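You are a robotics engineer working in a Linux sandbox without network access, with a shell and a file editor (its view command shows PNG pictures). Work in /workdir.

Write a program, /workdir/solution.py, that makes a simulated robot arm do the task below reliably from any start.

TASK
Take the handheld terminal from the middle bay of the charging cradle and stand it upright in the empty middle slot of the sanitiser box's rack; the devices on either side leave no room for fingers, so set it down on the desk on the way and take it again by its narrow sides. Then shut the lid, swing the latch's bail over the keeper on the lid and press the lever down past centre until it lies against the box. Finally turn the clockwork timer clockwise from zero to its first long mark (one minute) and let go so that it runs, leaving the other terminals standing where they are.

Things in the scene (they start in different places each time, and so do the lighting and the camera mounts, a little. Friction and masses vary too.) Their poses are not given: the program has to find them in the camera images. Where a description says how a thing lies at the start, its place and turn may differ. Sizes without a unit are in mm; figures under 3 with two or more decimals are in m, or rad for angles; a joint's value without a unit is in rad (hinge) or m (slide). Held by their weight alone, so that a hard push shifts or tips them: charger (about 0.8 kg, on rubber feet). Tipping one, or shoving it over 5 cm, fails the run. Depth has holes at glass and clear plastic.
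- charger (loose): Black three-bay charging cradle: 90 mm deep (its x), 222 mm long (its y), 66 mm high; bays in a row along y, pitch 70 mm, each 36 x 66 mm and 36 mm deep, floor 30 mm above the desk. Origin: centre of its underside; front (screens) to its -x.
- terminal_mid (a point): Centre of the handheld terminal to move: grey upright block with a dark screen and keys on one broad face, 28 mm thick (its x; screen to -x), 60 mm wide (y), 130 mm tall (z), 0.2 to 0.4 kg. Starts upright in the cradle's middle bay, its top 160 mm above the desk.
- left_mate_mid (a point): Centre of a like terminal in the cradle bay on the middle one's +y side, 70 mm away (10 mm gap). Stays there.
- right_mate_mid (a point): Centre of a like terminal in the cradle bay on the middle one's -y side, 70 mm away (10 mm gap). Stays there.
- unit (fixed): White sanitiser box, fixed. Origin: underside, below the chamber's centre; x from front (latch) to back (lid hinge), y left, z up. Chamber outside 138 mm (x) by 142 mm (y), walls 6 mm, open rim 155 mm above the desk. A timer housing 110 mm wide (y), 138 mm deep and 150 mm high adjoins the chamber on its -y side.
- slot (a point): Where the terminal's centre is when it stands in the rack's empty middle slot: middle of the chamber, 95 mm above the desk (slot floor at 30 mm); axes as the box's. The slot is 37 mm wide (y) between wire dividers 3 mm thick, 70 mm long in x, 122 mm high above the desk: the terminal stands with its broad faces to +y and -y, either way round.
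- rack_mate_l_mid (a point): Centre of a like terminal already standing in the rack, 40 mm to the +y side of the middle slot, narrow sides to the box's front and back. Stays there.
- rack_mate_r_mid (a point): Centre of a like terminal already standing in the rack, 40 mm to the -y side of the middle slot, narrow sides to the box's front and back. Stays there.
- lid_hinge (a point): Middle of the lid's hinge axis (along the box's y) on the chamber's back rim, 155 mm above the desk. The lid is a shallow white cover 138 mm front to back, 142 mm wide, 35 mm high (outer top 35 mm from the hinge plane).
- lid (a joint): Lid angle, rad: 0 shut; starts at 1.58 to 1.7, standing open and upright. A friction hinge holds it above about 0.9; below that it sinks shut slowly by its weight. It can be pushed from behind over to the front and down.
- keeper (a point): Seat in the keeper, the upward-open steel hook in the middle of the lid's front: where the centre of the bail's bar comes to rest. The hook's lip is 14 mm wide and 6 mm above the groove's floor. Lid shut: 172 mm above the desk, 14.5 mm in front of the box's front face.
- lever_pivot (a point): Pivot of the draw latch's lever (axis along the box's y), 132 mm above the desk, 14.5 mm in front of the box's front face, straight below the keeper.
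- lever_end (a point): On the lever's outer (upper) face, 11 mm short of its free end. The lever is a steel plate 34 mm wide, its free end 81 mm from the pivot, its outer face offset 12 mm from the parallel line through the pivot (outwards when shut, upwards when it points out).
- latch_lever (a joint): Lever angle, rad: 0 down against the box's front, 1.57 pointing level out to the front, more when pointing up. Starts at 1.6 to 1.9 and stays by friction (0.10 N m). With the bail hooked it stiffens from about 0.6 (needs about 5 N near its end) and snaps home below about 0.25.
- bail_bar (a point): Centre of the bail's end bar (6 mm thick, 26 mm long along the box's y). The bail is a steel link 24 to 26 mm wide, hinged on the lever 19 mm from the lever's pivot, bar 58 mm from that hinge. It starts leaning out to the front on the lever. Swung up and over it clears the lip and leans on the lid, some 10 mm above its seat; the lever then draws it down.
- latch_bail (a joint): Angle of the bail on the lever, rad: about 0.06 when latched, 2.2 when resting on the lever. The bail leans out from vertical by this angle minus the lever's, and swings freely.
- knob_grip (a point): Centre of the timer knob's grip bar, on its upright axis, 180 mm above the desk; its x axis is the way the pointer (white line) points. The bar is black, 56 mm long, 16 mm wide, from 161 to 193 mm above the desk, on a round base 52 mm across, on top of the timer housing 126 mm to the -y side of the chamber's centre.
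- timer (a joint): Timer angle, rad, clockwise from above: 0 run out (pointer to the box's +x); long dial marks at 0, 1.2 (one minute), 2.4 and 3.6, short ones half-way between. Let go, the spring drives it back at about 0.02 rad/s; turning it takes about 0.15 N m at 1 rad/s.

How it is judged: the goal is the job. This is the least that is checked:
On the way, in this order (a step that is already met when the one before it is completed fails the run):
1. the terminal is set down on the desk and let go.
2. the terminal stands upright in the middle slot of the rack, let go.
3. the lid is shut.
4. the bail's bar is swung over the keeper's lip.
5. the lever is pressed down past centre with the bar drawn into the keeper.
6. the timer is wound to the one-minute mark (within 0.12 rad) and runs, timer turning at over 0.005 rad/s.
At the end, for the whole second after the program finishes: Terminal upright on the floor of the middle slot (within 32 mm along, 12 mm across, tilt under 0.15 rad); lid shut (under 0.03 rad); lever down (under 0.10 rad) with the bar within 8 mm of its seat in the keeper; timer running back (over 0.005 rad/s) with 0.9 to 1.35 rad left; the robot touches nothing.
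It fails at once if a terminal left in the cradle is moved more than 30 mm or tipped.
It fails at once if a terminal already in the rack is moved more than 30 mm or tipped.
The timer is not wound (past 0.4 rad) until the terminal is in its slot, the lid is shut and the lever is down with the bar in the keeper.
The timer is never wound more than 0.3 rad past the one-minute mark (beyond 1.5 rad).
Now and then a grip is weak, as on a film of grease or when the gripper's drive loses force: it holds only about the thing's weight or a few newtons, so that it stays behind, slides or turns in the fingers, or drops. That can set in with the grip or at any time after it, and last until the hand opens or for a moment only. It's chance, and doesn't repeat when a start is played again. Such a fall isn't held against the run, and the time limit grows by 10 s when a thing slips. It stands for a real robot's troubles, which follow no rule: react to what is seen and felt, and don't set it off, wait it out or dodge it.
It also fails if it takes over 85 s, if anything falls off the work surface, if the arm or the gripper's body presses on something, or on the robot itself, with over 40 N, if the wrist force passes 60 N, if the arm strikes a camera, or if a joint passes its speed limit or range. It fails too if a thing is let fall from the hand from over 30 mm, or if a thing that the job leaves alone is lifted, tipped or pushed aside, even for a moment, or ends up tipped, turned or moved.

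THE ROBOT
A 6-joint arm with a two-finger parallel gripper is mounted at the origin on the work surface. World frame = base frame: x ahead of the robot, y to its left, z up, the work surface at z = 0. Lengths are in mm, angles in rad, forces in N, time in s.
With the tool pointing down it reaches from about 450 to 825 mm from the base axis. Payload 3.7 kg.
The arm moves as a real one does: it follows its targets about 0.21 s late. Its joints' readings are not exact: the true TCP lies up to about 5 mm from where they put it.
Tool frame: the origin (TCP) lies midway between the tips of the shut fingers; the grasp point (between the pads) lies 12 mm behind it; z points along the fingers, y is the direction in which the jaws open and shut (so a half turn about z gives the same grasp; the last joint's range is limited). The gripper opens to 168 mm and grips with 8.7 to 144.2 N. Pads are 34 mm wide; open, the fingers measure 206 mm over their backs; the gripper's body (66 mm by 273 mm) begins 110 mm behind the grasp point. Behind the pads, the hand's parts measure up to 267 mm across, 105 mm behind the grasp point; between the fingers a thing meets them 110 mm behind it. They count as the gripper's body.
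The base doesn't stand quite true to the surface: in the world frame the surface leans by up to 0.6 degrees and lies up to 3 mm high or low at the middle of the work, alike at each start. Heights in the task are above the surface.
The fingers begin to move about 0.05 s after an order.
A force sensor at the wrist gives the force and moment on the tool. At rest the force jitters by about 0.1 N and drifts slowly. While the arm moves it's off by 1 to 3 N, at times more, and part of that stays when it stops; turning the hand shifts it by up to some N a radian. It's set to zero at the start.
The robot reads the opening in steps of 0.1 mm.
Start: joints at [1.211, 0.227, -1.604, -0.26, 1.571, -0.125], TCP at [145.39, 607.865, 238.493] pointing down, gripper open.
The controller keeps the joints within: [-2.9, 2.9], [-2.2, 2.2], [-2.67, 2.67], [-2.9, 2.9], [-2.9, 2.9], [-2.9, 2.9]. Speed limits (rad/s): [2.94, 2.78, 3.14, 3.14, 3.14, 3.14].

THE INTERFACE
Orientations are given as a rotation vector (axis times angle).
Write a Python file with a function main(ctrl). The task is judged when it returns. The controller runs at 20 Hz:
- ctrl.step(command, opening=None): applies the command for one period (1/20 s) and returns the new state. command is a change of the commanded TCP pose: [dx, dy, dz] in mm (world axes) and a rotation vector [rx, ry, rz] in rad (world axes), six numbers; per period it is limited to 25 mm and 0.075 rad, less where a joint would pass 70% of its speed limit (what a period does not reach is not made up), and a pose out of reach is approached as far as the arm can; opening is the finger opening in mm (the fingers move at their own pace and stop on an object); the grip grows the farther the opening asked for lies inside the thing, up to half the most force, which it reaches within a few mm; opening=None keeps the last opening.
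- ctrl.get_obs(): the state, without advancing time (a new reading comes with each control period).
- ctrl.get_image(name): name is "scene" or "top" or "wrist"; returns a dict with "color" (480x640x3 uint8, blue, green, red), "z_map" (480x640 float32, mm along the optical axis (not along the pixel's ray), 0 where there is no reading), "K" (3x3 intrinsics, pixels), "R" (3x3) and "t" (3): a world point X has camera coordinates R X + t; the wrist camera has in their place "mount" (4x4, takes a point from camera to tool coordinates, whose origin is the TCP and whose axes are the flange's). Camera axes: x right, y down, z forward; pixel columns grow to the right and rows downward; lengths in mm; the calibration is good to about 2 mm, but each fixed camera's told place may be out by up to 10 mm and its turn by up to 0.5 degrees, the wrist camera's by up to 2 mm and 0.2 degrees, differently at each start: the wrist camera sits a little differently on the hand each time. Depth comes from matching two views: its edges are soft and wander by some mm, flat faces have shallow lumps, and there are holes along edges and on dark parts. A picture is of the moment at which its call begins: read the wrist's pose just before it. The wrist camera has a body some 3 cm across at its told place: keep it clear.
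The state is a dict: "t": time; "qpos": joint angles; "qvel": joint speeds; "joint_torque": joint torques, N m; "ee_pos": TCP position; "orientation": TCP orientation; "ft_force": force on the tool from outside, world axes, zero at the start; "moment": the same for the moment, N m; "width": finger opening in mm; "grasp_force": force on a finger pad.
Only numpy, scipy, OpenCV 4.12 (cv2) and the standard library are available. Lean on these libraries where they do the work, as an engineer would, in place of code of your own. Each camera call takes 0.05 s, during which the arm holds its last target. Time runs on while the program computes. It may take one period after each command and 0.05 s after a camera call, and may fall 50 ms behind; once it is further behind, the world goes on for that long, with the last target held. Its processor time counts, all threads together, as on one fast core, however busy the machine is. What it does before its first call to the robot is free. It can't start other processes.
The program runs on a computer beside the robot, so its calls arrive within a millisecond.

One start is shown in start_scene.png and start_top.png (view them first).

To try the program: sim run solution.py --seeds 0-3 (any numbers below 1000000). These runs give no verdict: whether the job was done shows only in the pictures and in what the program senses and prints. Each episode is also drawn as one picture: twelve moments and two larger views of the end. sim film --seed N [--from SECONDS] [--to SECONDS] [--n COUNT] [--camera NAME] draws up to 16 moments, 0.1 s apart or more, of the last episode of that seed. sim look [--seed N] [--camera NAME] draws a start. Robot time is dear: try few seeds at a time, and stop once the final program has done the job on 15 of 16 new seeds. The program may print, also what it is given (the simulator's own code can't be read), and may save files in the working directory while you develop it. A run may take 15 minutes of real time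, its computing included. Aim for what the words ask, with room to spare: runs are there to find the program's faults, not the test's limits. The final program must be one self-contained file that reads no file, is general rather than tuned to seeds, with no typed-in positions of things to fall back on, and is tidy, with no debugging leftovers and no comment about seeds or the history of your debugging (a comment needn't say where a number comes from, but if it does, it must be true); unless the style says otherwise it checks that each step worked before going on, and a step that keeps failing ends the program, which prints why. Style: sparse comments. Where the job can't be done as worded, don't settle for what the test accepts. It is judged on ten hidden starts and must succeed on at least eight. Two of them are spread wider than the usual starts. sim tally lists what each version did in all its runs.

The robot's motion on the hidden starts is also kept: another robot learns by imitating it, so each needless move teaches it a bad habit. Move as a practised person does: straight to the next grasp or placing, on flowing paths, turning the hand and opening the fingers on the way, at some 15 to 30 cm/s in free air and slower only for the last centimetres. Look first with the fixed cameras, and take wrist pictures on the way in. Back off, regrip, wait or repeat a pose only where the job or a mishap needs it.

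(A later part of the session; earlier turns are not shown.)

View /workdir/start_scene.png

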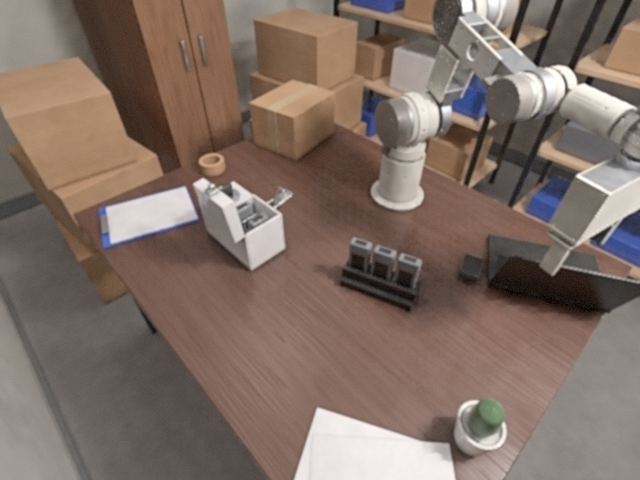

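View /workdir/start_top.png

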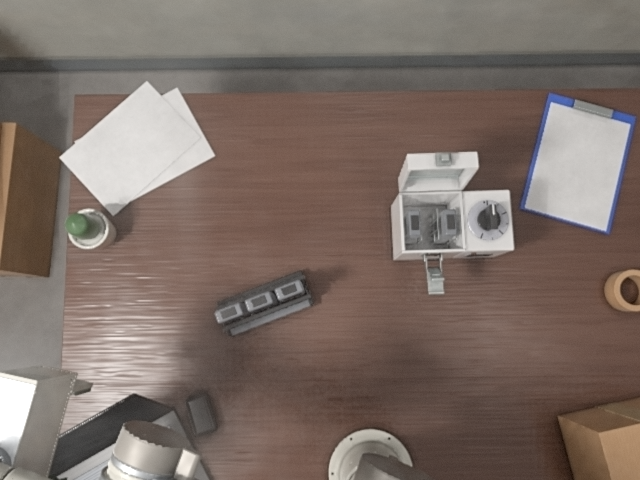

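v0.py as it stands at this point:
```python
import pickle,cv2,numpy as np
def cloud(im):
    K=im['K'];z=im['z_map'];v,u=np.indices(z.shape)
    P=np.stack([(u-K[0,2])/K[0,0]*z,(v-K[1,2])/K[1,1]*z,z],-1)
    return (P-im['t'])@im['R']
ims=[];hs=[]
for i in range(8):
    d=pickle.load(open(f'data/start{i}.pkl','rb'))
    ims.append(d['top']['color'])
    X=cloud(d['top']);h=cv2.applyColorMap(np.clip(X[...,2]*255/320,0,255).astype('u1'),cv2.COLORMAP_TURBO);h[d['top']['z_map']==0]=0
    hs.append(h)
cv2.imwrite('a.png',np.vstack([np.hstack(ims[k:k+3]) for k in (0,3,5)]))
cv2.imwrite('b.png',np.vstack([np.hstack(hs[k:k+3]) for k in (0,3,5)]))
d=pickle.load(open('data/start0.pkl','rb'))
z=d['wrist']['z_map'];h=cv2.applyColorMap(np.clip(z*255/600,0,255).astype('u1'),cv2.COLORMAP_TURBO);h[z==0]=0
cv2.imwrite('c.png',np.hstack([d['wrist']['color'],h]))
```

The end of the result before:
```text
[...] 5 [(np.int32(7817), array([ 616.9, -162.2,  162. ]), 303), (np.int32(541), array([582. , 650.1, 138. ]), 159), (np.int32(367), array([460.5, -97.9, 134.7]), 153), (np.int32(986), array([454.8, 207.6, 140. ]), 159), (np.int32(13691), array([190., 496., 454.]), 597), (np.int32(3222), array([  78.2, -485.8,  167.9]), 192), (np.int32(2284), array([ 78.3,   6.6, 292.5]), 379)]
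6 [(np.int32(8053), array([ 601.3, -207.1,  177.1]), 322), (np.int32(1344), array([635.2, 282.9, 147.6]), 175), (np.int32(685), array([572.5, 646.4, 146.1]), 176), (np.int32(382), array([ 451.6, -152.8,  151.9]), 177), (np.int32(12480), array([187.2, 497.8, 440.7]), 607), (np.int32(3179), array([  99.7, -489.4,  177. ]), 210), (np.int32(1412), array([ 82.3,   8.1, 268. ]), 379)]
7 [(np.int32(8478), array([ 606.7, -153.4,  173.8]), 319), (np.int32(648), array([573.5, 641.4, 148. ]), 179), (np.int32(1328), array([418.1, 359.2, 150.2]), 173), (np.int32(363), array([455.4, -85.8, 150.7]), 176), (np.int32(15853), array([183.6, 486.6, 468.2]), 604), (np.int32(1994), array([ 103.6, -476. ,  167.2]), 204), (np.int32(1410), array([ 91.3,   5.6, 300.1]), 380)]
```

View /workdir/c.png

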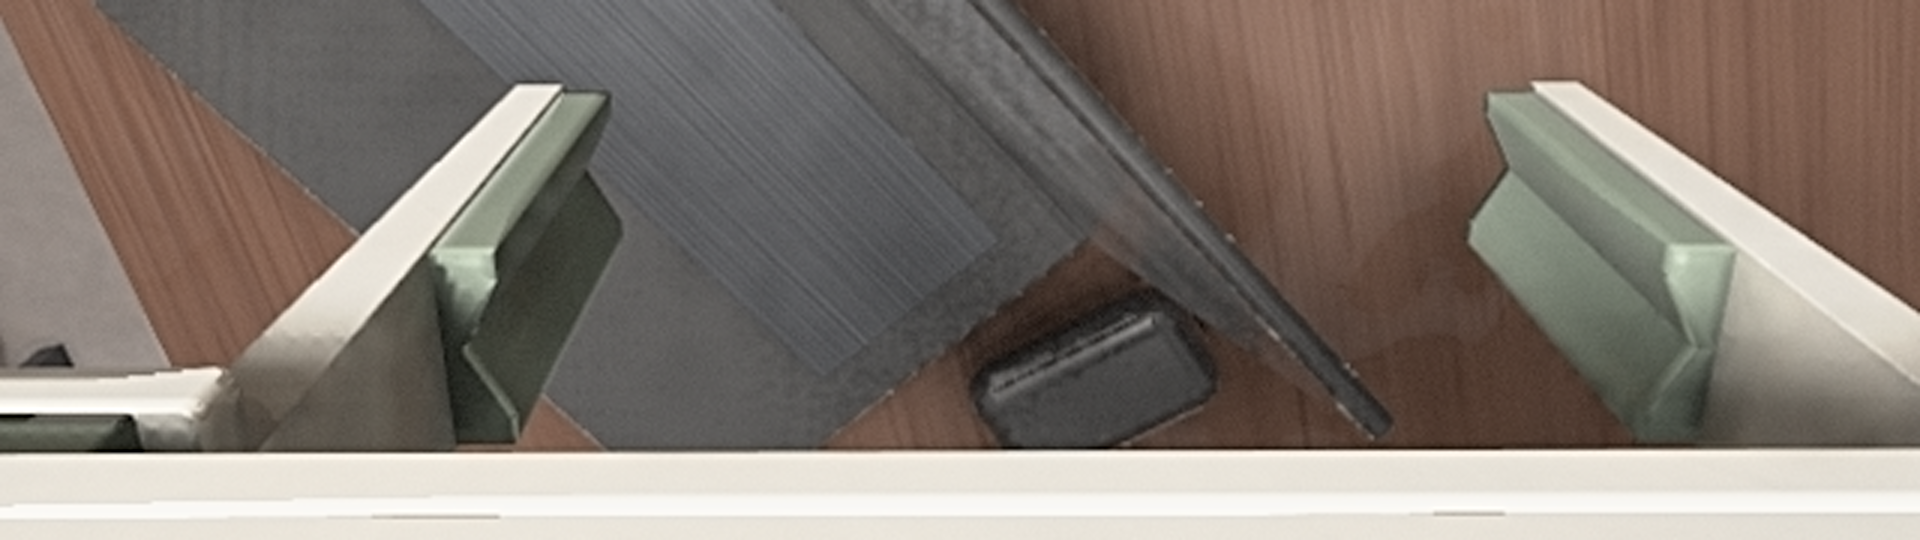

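```bash
cd /workdir; cat > probe1.py <<'E'
import numpy as np, pickle, cv2
from scipy.spatial.transform import Rotation as Rot
def cloud(im):
    K=im['K'];z=im['z_map'];v,u=np.indices(z.shape)
    P=np.stack([(u-K[0,2])/K[0,0]*z,(v-K[1,2])/K[1,1]*z,z],-1)
    return (P-im['t'])@im['R']
def hand(yaw,lean=0): return Rot.from_euler('z',yaw)*Rot.from_euler('y',-lean)*Rot.from_euler('x',np.pi)
def main(ctrl):
    top=ctrl.get_image('top')
    log=[];pics=[]
    o=ctrl.get_obs(); S=dict(p=o['ee_pos'].copy(),R=Rot.from_rotvec(o['orientation']))
    def snap(tag,names=('wrist',)):
        for n in names:
            o=ctrl.get_obs();pics.append((tag,n,o,ctrl.get_image(n)))
    def go(p,R,T,w=None,mid=None):
        p0,R0=S['p'],S['R'];rv=(R*R0.inv()).as_rotvec();n=int(T*20)
        for i in range(1,n+1):
            s=i/n;s=s*s*(3-2*s)
            pp=p0+(np.array(p)-p0)*s;RR=Rot.from_rotvec(rv*s)*R0
            o=ctrl.step(np.r_[pp-S['p'],(RR*S['R'].inv()).as_rotvec()],w);S['p'],S['R']=pp,RR
            log.append((o,pp,RR.as_rotvec()))
            if mid and i==int(n*.75): snap(mid)
        for i in range(10): log.append((ctrl.step(np.zeros(6),w),S['p'],S['R'].as_rotvec()))
    def rz(a,v): return Rot.from_euler('z',a).apply(v)
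    C=np.array([592,324,0.]);cy=0.35
    B=np.array([575,-160,0.]);by=-0.17
    go([200,590,290],hand(1.4),.6)
    go(C+[0,0,240],hand(cy+1.57),2,70,'mv');snap('cradle',('wrist','scene'))
    go([520,80,260],hand(0),2,60,'mv');snap('mid',('wrist','scene','top'))
    go([520,80,160],hand(by-1.57,1.08),2.5,90);snap('lean',('wrist','scene','top'))
    go([520,60,320],hand(by-1.57,1.08),1.2,60);snap('lean2')
    go(B+rz(by,[0,0,330]),hand(by-1.57,1.08),1.2,60,'mv');snap('overbox',('wrist','scene','top'))
    go(B+rz(by,[0,30,250]),hand(by-1.57,1.08),1,60);snap('overbox2',('wrist','scene','top'))
    go(B+rz(by,[0,30,350]),hand(by-1.57,1.08),1,0)
    go(B+rz(by,[140,0,350]),hand(by),2.2,0);snap('behind')
    go(B+rz(by,[-150,0,350]),hand(by),1.5,0);snap('front')
    go(B+rz(by,[-150,0,230]),hand(by),1,0);snap('front2')
    go(B+rz(by,[-215,0,230]),hand(by),1,0)
    go(B+rz(by,[-215,0,100]),hand(by),1,0);snap('front3',('wrist','scene'))
    pickle.dump((log,pics),open('data/p1.pkl','wb'))
    for t,n,o,im in pics:
        if n=='wrist':print(t,np.round(o['ee_pos']),np.round(o['qpos'],2),np.round(o['ft_force'],1),o['width'])
E
python3 - <<'E'
import pickle,numpy as np
from v0 import cloud
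d=pickle.load(open('data/start0.pkl','rb'));im=d['top']
def up(u,v,z):
    r=im['R'].T@np.linalg.solve(im['K'],[u,v,1]);c=-im['R'].T@im['t'];return c+r*(z-c[2])/r[2]
print(up(447,215,160),up(417,176,160),up(484,187,160),up(178,222,165),up(270,196,165))
E
```

```text
[ 580.01952674 -159.67744619  160.        ] [667.22970015 -97.64718871 160.        ] [ 641.03725187 -242.59180337  160.        ] [570.12246705 421.06841605 165.        ] [625.09335892 222.90436253 165.        ]
```

```bash
cd /workdir; sed -i 's/C=np.array(\[592,324,0.\]);cy=0.35/C=np.array([597,322,0.]);cy=0.28/; s/B=np.array(\[575,-160,0.\])/B=np.array([580,-160,0.])/' probe1.py; sim run probe1.py --seeds 0; ls pics
cat > v2.py <<'E'
import pickle,cv2,numpy as np,sys
log,pics=pickle.load(open('data/p1.pkl','rb'))
def sheet(L,fn,c=3):
    L=L+[np.zeros_like(L[0])]*(-len(L)%c)
    cv2.imwrite(fn,np.vstack([np.hstack(L[k:k+c]) for k in range(0,len(L),c)]))
def lab(t,im):
    a=im['color'].copy();cv2.putText(a,t,(5,20),0,.7,(0,0,255),2);return a
sheet([lab(t,im) for t,n,o,im in pics if n=='wrist'],'a.png')
sheet([lab(t,im) for t,n,o,im in pics if n!='wrist'],'b.png')
E
python3 v2.py
```

View /workdir/a.png

View /workdir/b.png

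```text
seed 0: ran (27.2 s)
  peaks (forces smoothed over 0.04 s; joint_speed as a share of its limit): {'wrist_N': 2.11, 'joint_speed': 0.51}
  printed:
    mv [484. 398. 256.] [ 0.56  0.22 -1.56 -0.21  1.57 -1.16] [ 0.3 -0.3  0.2] 69.934
    cradle [597. 323. 241.] [ 0.38  0.38 -1.39 -0.21  1.57 -1.47] [-0.8  0.1 -0.1] 69.934
    mv [543. 149. 256.] [ 0.13  0.03 -1.78 -0.24  1.57 -0.4 ] [ 1.4 -1.5 -0.5] 60.006
    mid [520.  81. 260.] [ 0.01 -0.08 -1.87 -0.22  1.57  0.  ] [ 1.  -0.9  0. ] 60.006
    lean [520.  80. 161.] [ 0.44  0.63 -1.27  0.5   0.76  2.55] [-0.3 -1.8  1.1] 89.936
    lean2 [520.  60. 320.] [ 0.41  0.53 -0.94  0.91  0.74  2.52] [-0.5 -1.8  0.9] 60.006
    mv [559. -76. 327.] [ 0.19  0.35 -1.29  0.51  0.6   2.24] [-0.6 -1.8  0.7] 60.006
    overbox [ 580. -159.  331.] [ 0.06  0.3  -1.46  0.2   0.54  2.02] [-0.1 -1.8  1.1] 60.006
    overbox2 [ 585. -130.  251.] [ 0.1   0.41 -1.53  0.1   0.55  2.1 ] [-0.3 -1.9  1.2] 60.006
    behind [ 718. -183.  352.] [-0.35  0.6  -0.72  0.24  1.57 -0.18] [ 1.  -1.4  0.2] 0.438
    front [ 433. -134.  350.] [-0.47 -0.33 -1.78  0.11  1.57 -0.3 ] [ 1.  -1.3  0.1] 0.438
    front2 [ 432. -134.  231.] [-0.47 -0.3  -2.14 -0.27  1.57 -0.3 ] [ 1.  -1.2 -0. ] 0.438
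    front3 [ 369. -124.  102.] [-0.53 -0.28 -2.58 -0.73  1.57 -0.36] [ 0.7 -1.3  0.1] 0.438
seed 0 drawn, picture: /workdir/pics/film_9_0.png
1 run
film_9_0.png
```

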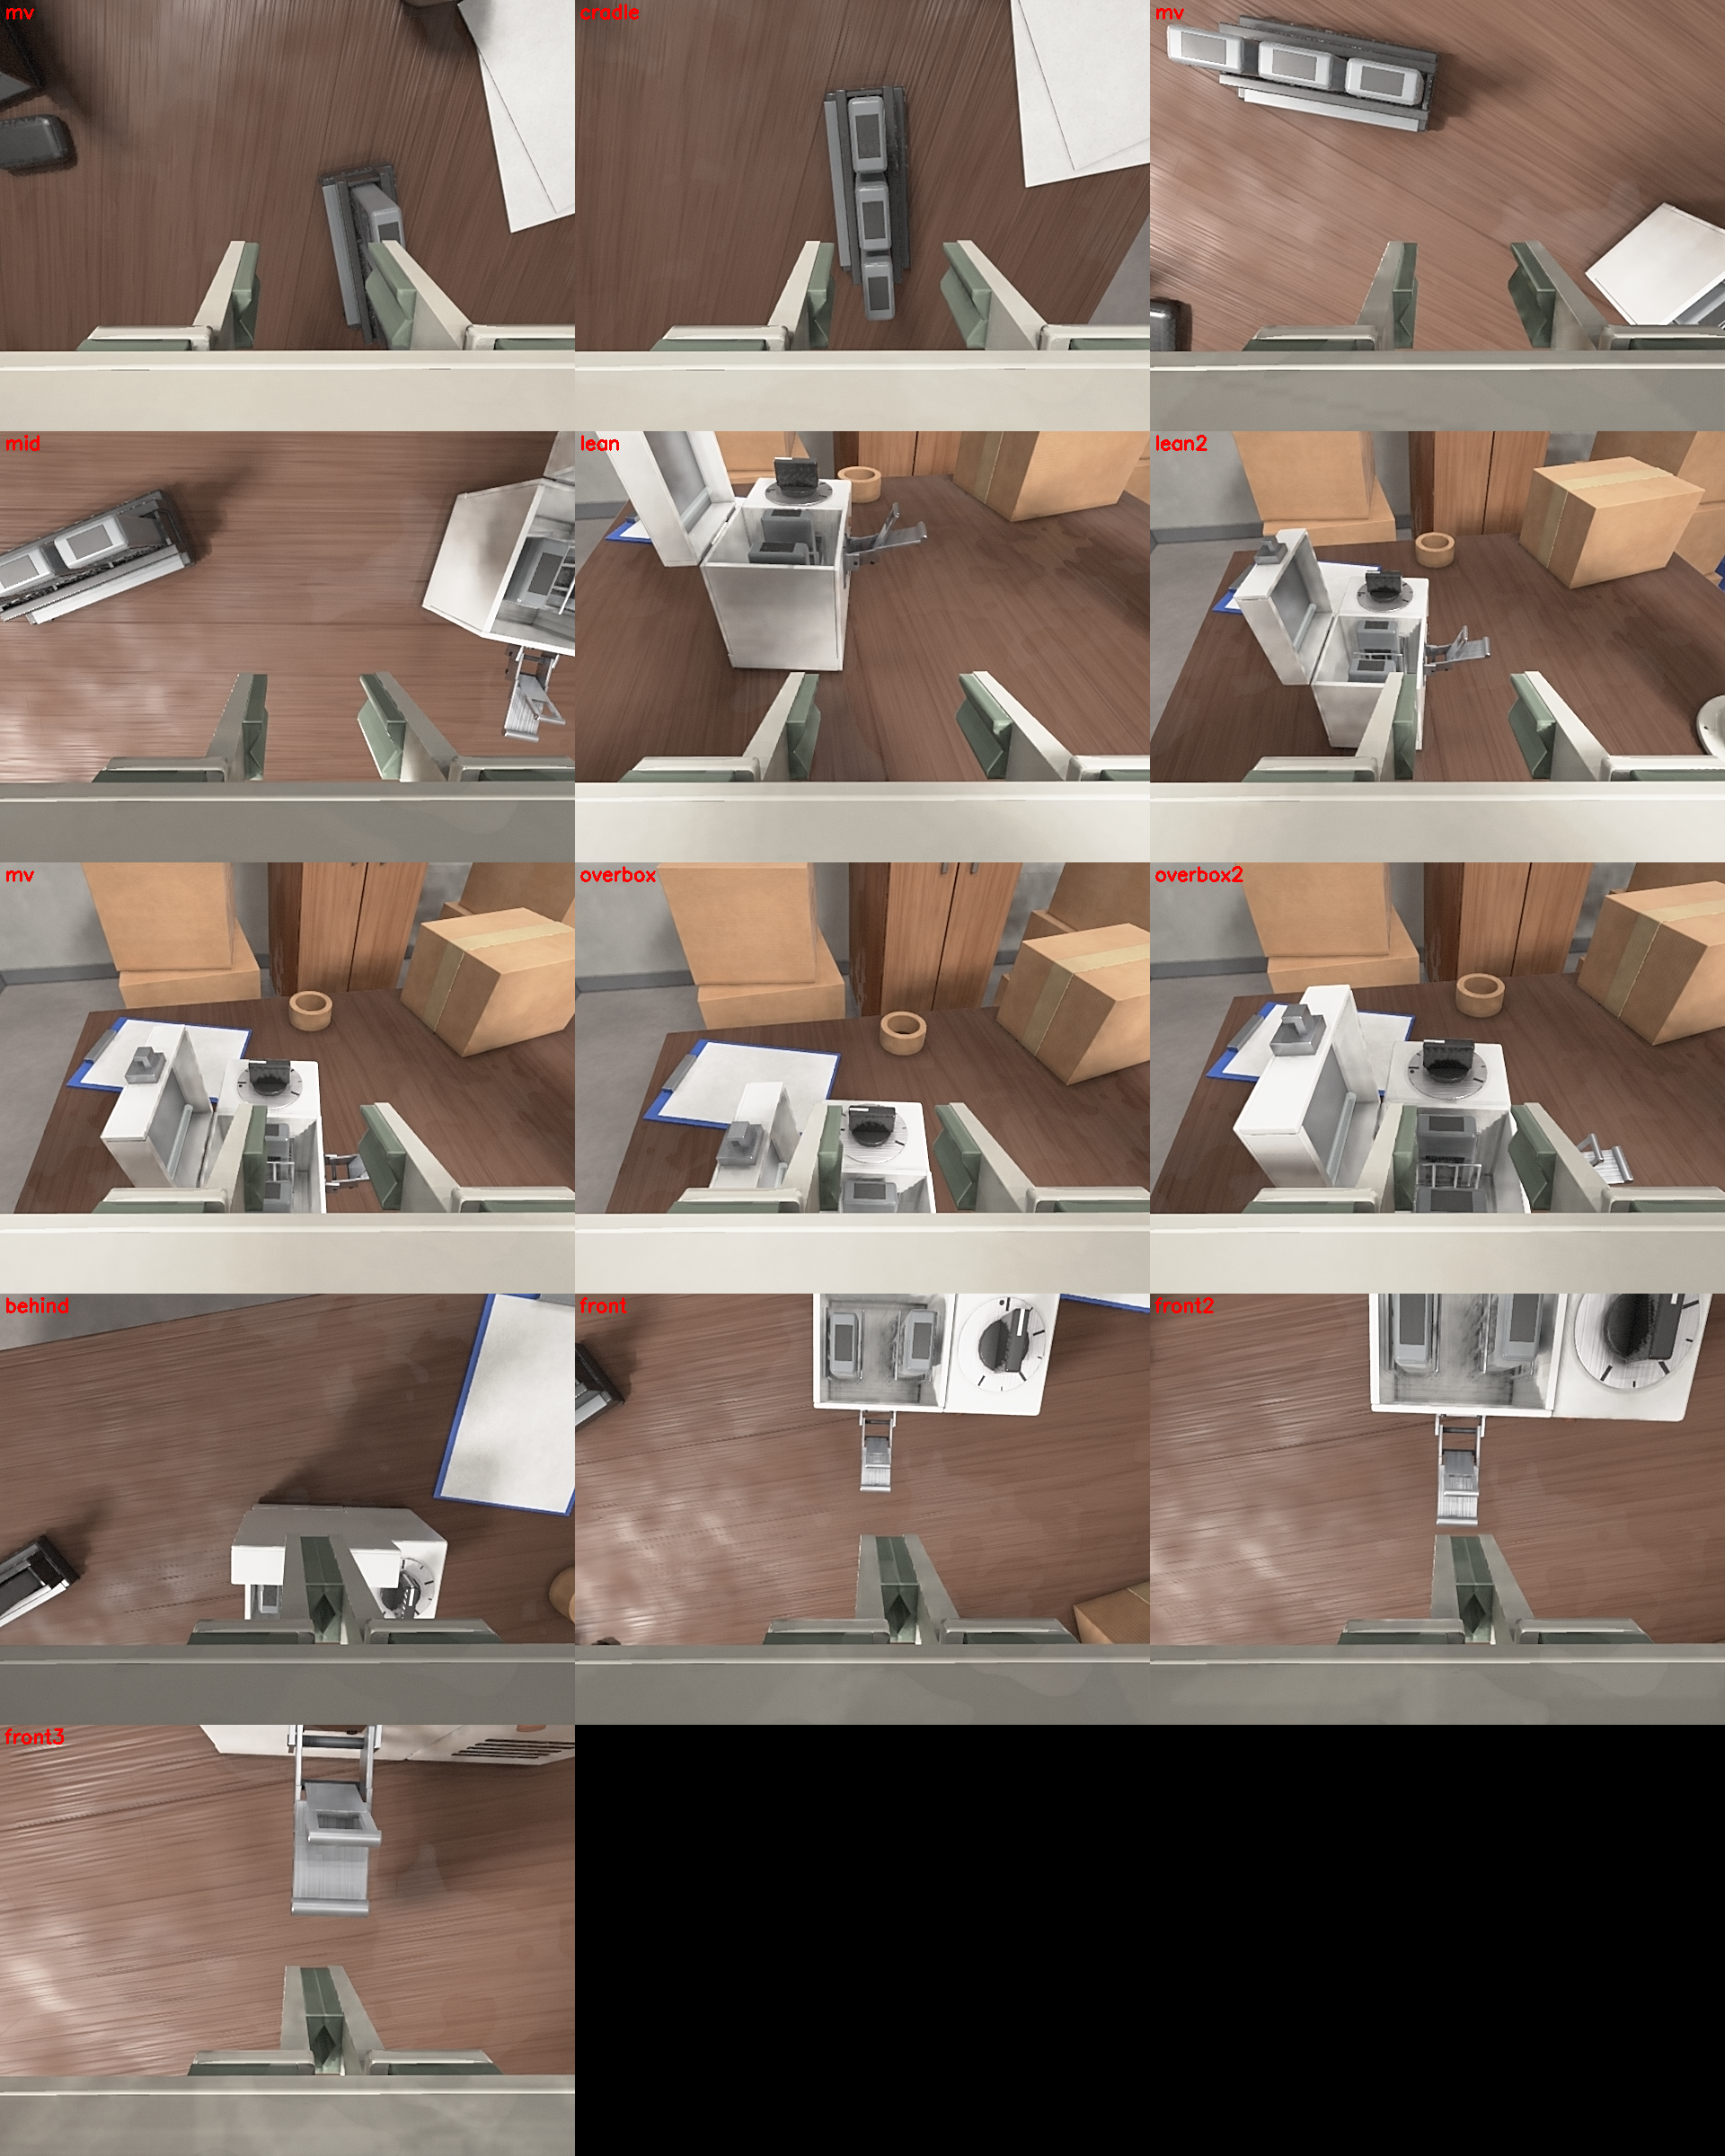

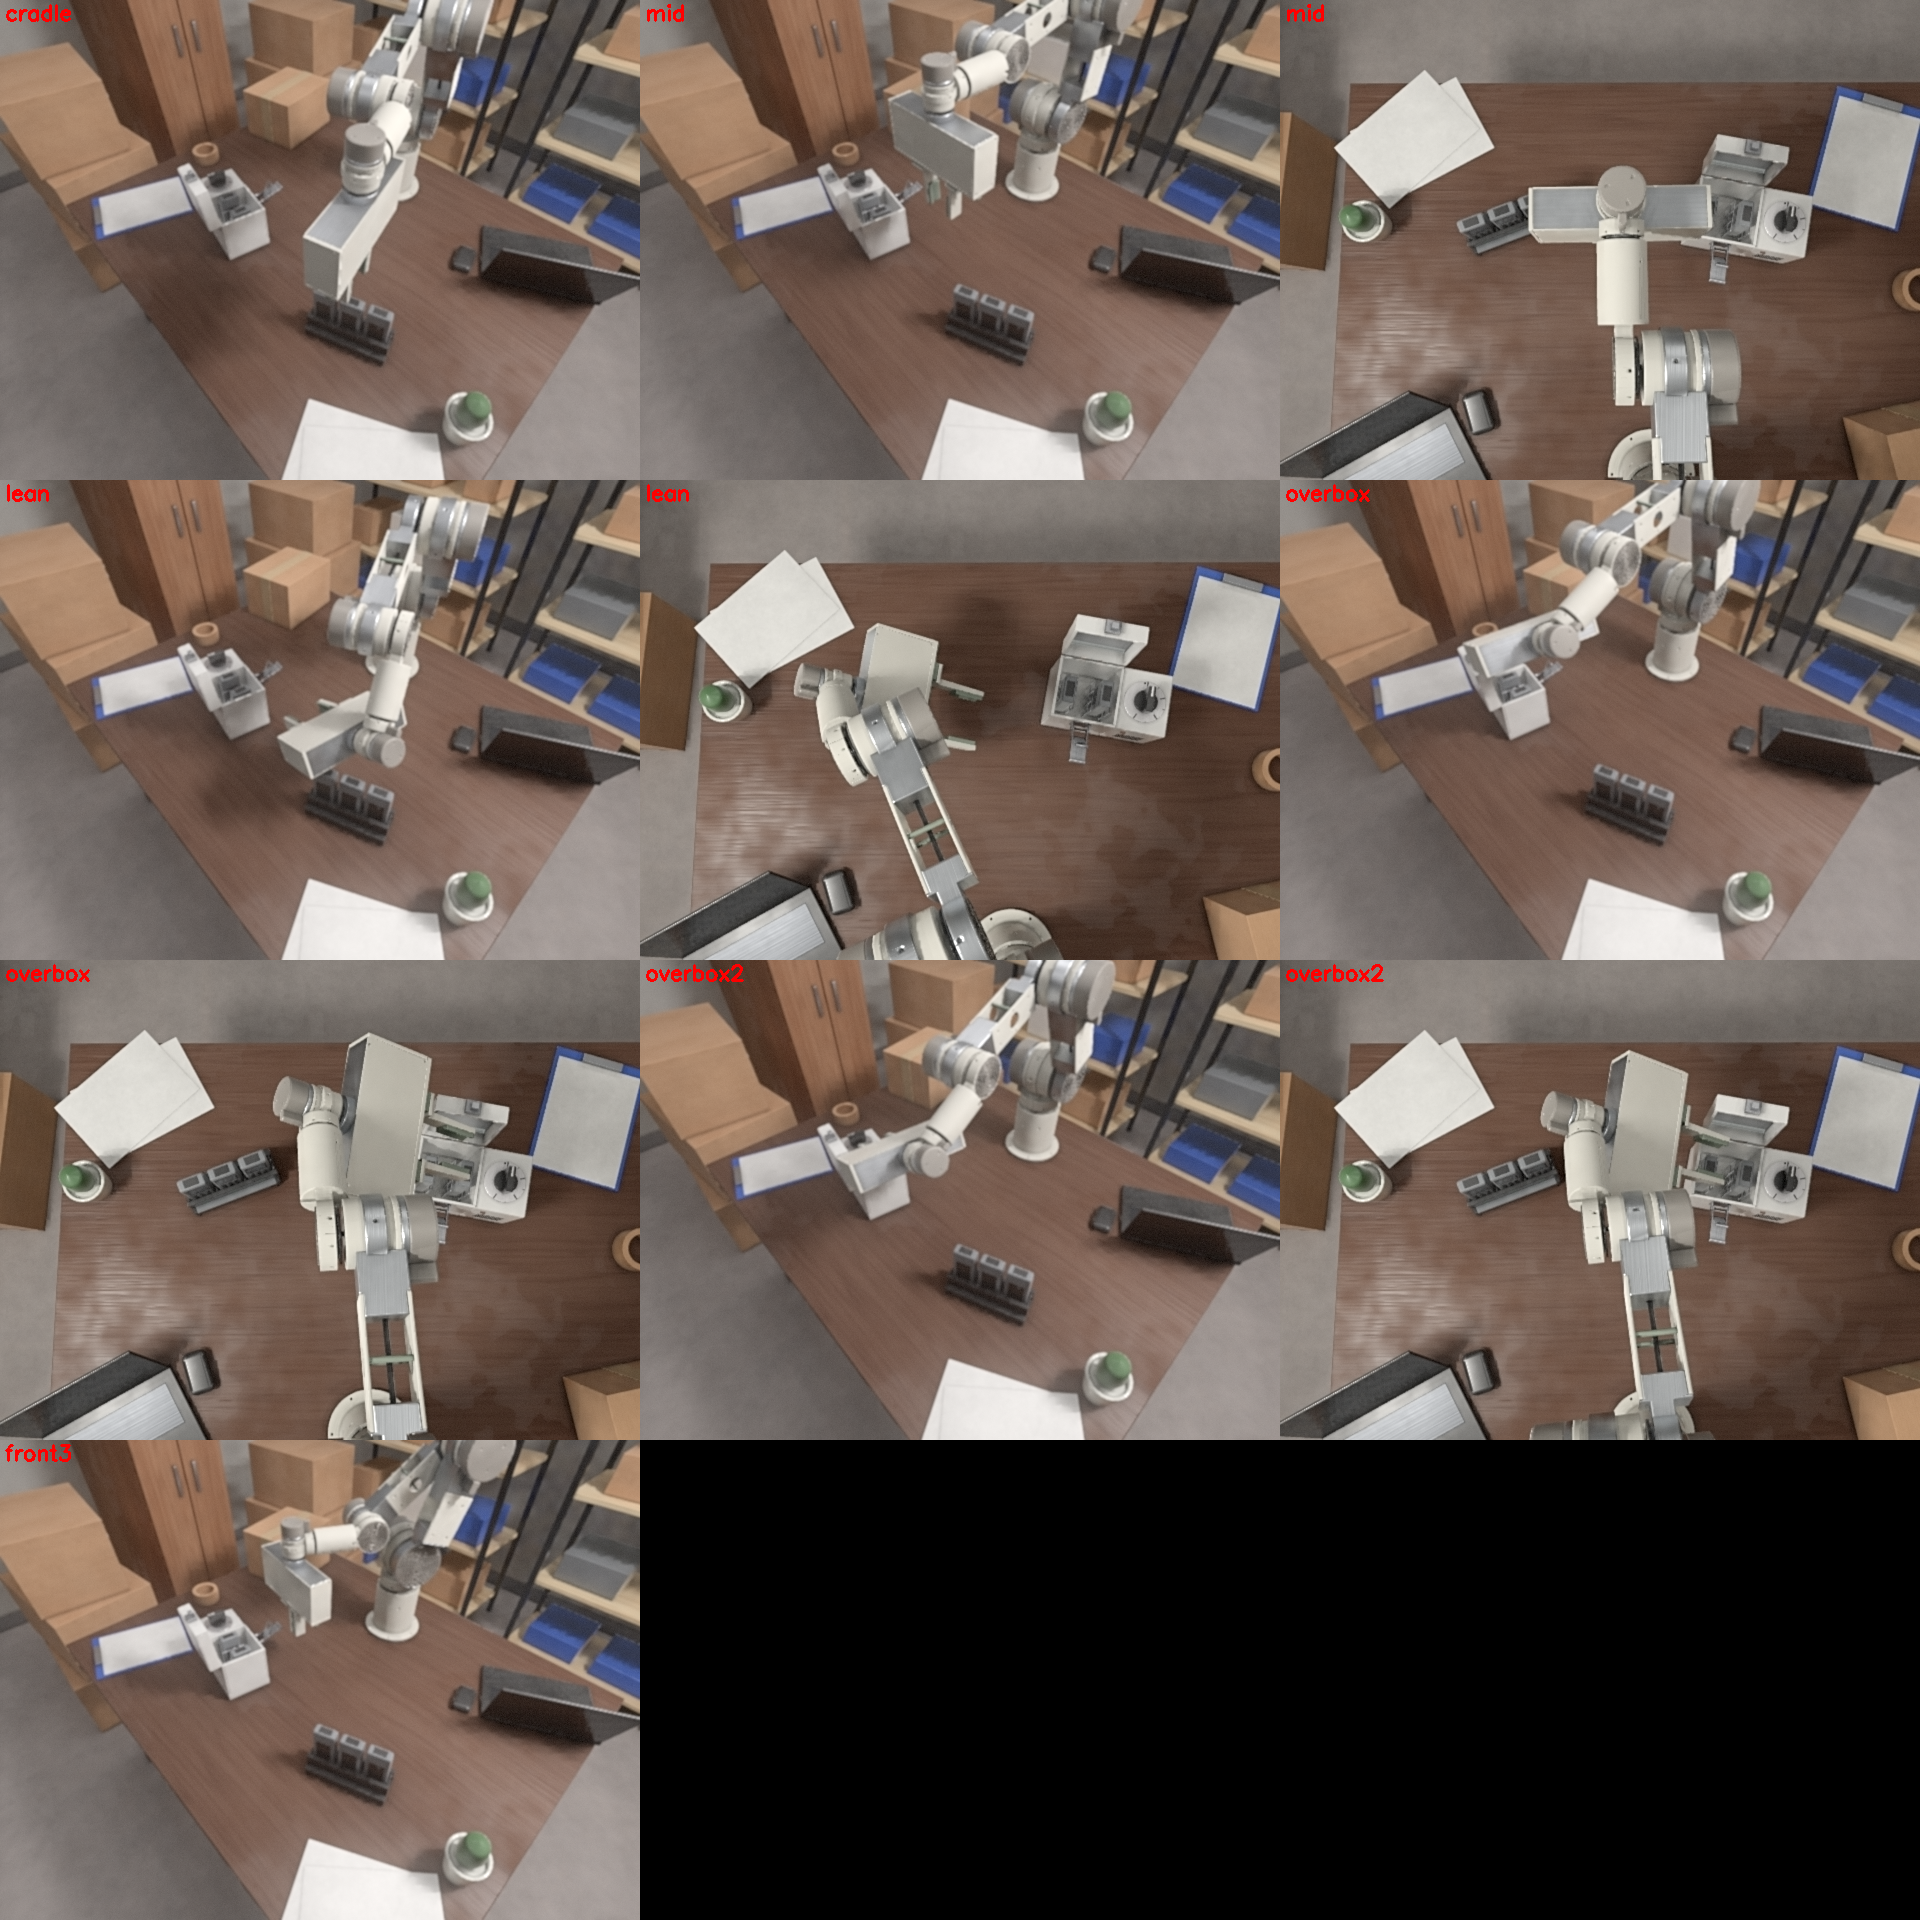

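```bash
cd /workdir; cat > kin.py <<'E'
import pickle,cv2,numpy as np
from scipy.optimize import least_squares
from scipy.spatial.transform import Rotation as Rot
np.set_printoptions(precision=3,suppress=True,linewidth=200)
Ry=lambda a:Rot.from_euler('y',a).as_matrix()
Rz=lambda a:Rot.from_euler('z',a).as_matrix()
Rx=lambda a:Rot.from_euler('x',a).as_matrix()
def fk(q,P,s=1,full=False):
    h,a0,L1,L2,L3,off,L4,e=P
    A=Rz(q[0]);p=A@[a0,0,h];A=A@Ry(q[1]);pe=p=p+A@[0,0,L1];A=A@Ry(-q[2]);p=p+A@[e,off,L2];A4=A=A@Ry(q[3]);p4=p;p=p+A@[0,0,L3];p5=p
    A=A@Rz(s*(q[4]-np.pi/2));p=p+A@[L4,0,0]
    R=A@Rx(q[5])@np.array([[0,0,1],[0,-1,0],[1,0,0.]])
    if full:return p,R,p4,A4,p5,pe
    return p,R
if __name__=='__main__':
    log,pics=pickle.load(open('data/p1.pkl','rb'))
    O=[l[0] for l in log]
    for s in(1,-1):
        f=lambda P:np.concatenate([fk(o['qpos'],P,s)[0]-o['ee_pos'] for o in O[::5]])
        r=least_squares(f,[250,0,400,300,170,78,300,0]);print(s,r.x,np.abs(r.fun).max(),max((Rot.from_matrix(fk(o['qpos'],r.x,s)[1])*Rot.from_rotvec(o['orientation']).inv()).magnitude() for o in O))
    for o,p,r in log[20:78:2]: print(round(o['t'],2),p,o['ee_pos']-p,o['width'],o['ft_force'])
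    for t,n,o,im in pics:
        l=min(log,key=lambda l:abs(l[0]['t']-o['t']));print(t,o['ee_pos']-l[1],(Rot.from_rotvec(o['orientation'])*Rot.from_rotvec(l[2]).inv()).as_rotvec(),o['moment'])
E
python3 kin.py
```

```text
1 [309.58   0.   334.6  325.74 230.16  78.   313.39  -0.  ] 9.094947017729282e-13 1.3597399555105185e-15
-1 [ 134.074  284.402  131.185  276.292  -27.962   26.865 -149.642   65.218] 166.28642700026597 2.071752811865218
1.1 [200. 590. 290.] [-0.787  0.323 -0.205] 168.046 [-0.12   0.117 -0.155]
1.2 [200.732 589.506 289.908] [-1.295  0.774  0.066] 168.046 [ 0.072  0.268 -0.226]
1.3 [206.364 585.704 289.198] [-6.429  4.418  0.986] 158.41 [-0.776  0.212 -0.308]
1.4 [217.059 578.484 287.852] [-14.831  10.341   2.675] 143.518 [-1.105  1.533 -0.13 ]
1.5 [232.219 568.25  285.942] [-23.834  16.322   3.595] 128.042 [-1.11   1.551 -0.046]
1.6 [251.25  555.403 283.545] [-31.945  21.802   4.515] 112.41999999999999 [-1.105  1.566  0.213]
1.7 [273.557 540.345 280.736] [-39.132  26.897   5.67 ] 96.798 [-1.101  0.854 -0.087]
1.8 [298.543 523.477 277.589] [-45.286  31.312   6.697] 81.176 [-1.765  1.294 -0.333]
1.9 [325.613 505.203 274.18 ] [-50.261  34.922   7.557] 71.53999999999999 [-0.37   0.279  0.064]
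2.0 [354.172 485.924 270.583] [-54.039  37.712   8.258] 70.226 [-0.626  0.265  0.352]
2.1 [383.625 466.042 266.873] [-56.635  39.657   8.777] 70.08 [-0.986  0.473  1.078]
2.2 [413.375 445.958 263.127] [-58.056  40.75    9.695] 69.934 [-1.96  -0.328  0.327]
2.3 [442.828 426.076 259.417] [-58.327  40.967  10.174] 69.934 [-0.348  1.552  1.916]
2.4 [471.387 406.797 255.82 ] [-58.006  39.834   9.046] 69.934 [-0.401 -0.259 -1.302]
2.5 [498.457 388.523 252.411] [-55.977  38.327   8.652] 69.934 [-0.906 -0.072 -0.601]
2.6 [523.443 371.655 249.264] [-52.735  35.98    8.214] 69.934 [-0.685 -1.18  -0.227]
2.75 [545.75  356.597 246.455] [-36.128  24.235   5.747] 69.934 [ 2.518 -0.054 -1.119]
2.85 [564.781 343.75  244.058] [-36.292  23.427   4.832] 69.934 [-0.061 -1.262 -0.02 ]
2.95 [579.941 333.516 242.148] [-33.725  22.18    5.31 ] 69.934 [-0.084  0.227  0.655]
3.05 [590.636 326.296 240.802] [-26.872  17.995   4.96 ] 69.934 [-0.146 -1.097  1.201]
3.15 [596.268 322.494 240.092] [-18.139  11.635   3.25 ] 69.934 [ 0.593 -0.471 -0.501]
3.25 [597. 322. 240.] [-8.677  4.85   1.482] 69.934 [ 0.666 -1.155 -0.019]
3.35 [597. 322. 240.] [-3.32   1.441  0.631] 69.934 [ 0.052 -1.146 -0.214]
3.45 [597. 322. 240.] [-1.485  0.88   0.799] 69.934 [-0.628 -0.104  0.022]
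3.55 [597. 322. 240.] [-0.888  1.113  1.303] 69.934 [-0.699  0.049 -0.055]
3.65 [597. 322. 240.] [-0.576  1.069  1.35 ] 69.934 [-0.907  0.16  -0.113]
3.85 [596.858 321.554 240.037] [-0.05   0.98   0.703] 69.934 [-0.697  0.006 -0.125]
3.95 [595.766 318.12  240.321] [1.186 4.154 0.34 ] 62.342 [-0.857  0.33  -0.027]
4.05 [593.691 311.602 240.859] [ 2.924  9.325 -0.662] 60.297999999999995 [-0.31   0.709  0.064]
mv [-50.692  34.469   7.893] [ 0.001 -0.001 -0.06 ] [-0.034 -0.022 -0.016]
cradle [-0.462  0.944  1.203] [ 0.002 -0.001  0.001] [-0.003  0.019  0.002]
cradle [-0.36   0.796  1.026] [ 0.001 -0.     0.001] [-0.009  0.022 -0.007]
mv [10.872 31.405 -1.05 ] [ 0.001 -0.003  0.24 ] [-0.058 -0.025 -0.006]
mid [0.106 0.704 0.308] [ 0.    -0.001  0.001] [-0.055 -0.053 -0.007]
mid [0.101 0.604 0.37 ] [ 0.    -0.001  0.001] [-0.047 -0.065 -0.009]
mid [0.097 0.52  0.543] [ 0.001 -0.     0.003] [-0.051 -0.06  -0.019]
lean [0.173 0.307 1.296] [-0.    -0.001  0.001] [ 2.303 -0.389 -0.002]
lean [0.118 0.262 1.105] [-0.001 -0.001  0.   ] [ 2.303 -0.388  0.004]
lean [0.074 0.228 0.921] [-0.001 -0.     0.   ] [ 2.315 -0.386 -0.009]
lean2 [-0.088  0.257  0.395] [-0.001  0.    -0.   ] [ 2.31  -0.387 -0.016]
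mv [-12.068  49.507  -1.496] [ 0.001 -0.001 -0.   ] [ 2.279 -0.405  0.028]
overbox [0.188 0.961 0.547] [-0.001  0.     0.001] [ 2.301 -0.391 -0.   ]
overbox [0.216 0.917 0.53 ] [-0.001  0.     0.001] [ 2.299 -0.393 -0.003]
overbox [0.215 0.82  0.521] [-0.001  0.     0.001] [ 2.304 -0.391 -0.   ]
overbox2 [0.157 0.003 1.145] [-0.001 -0.001 -0.   ] [ 2.309 -0.392 -0.01 ]
overbox2 [0.131 0.042 0.985] [-0.001 -0.    -0.   ] [ 2.315 -0.401 -0.006]
overbox2 [0.107 0.072 0.847] [-0.001 -0.    -0.   ] [ 2.298 -0.395  0.003]
behind [-0.027  0.655  1.91 ] [-0.002 -0.003  0.   ] [-0.062 -0.047 -0.014]
front [ 0.533  0.202 -0.311] [0.001 0.001 0.   ] [-0.057 -0.047 -0.013]
front2 [0.247 0.13  1.17 ] [-0.001 -0.002  0.   ] [-0.065 -0.047 -0.011]
front3 [ 0.545 -0.063  1.58 ] [-0.001 -0.003  0.   ] [-0.058 -0.037 -0.005]
front3 [ 0.447 -0.008  1.348] [-0.001 -0.003  0.   ] [-0.064 -0.045 -0.01 ]
```

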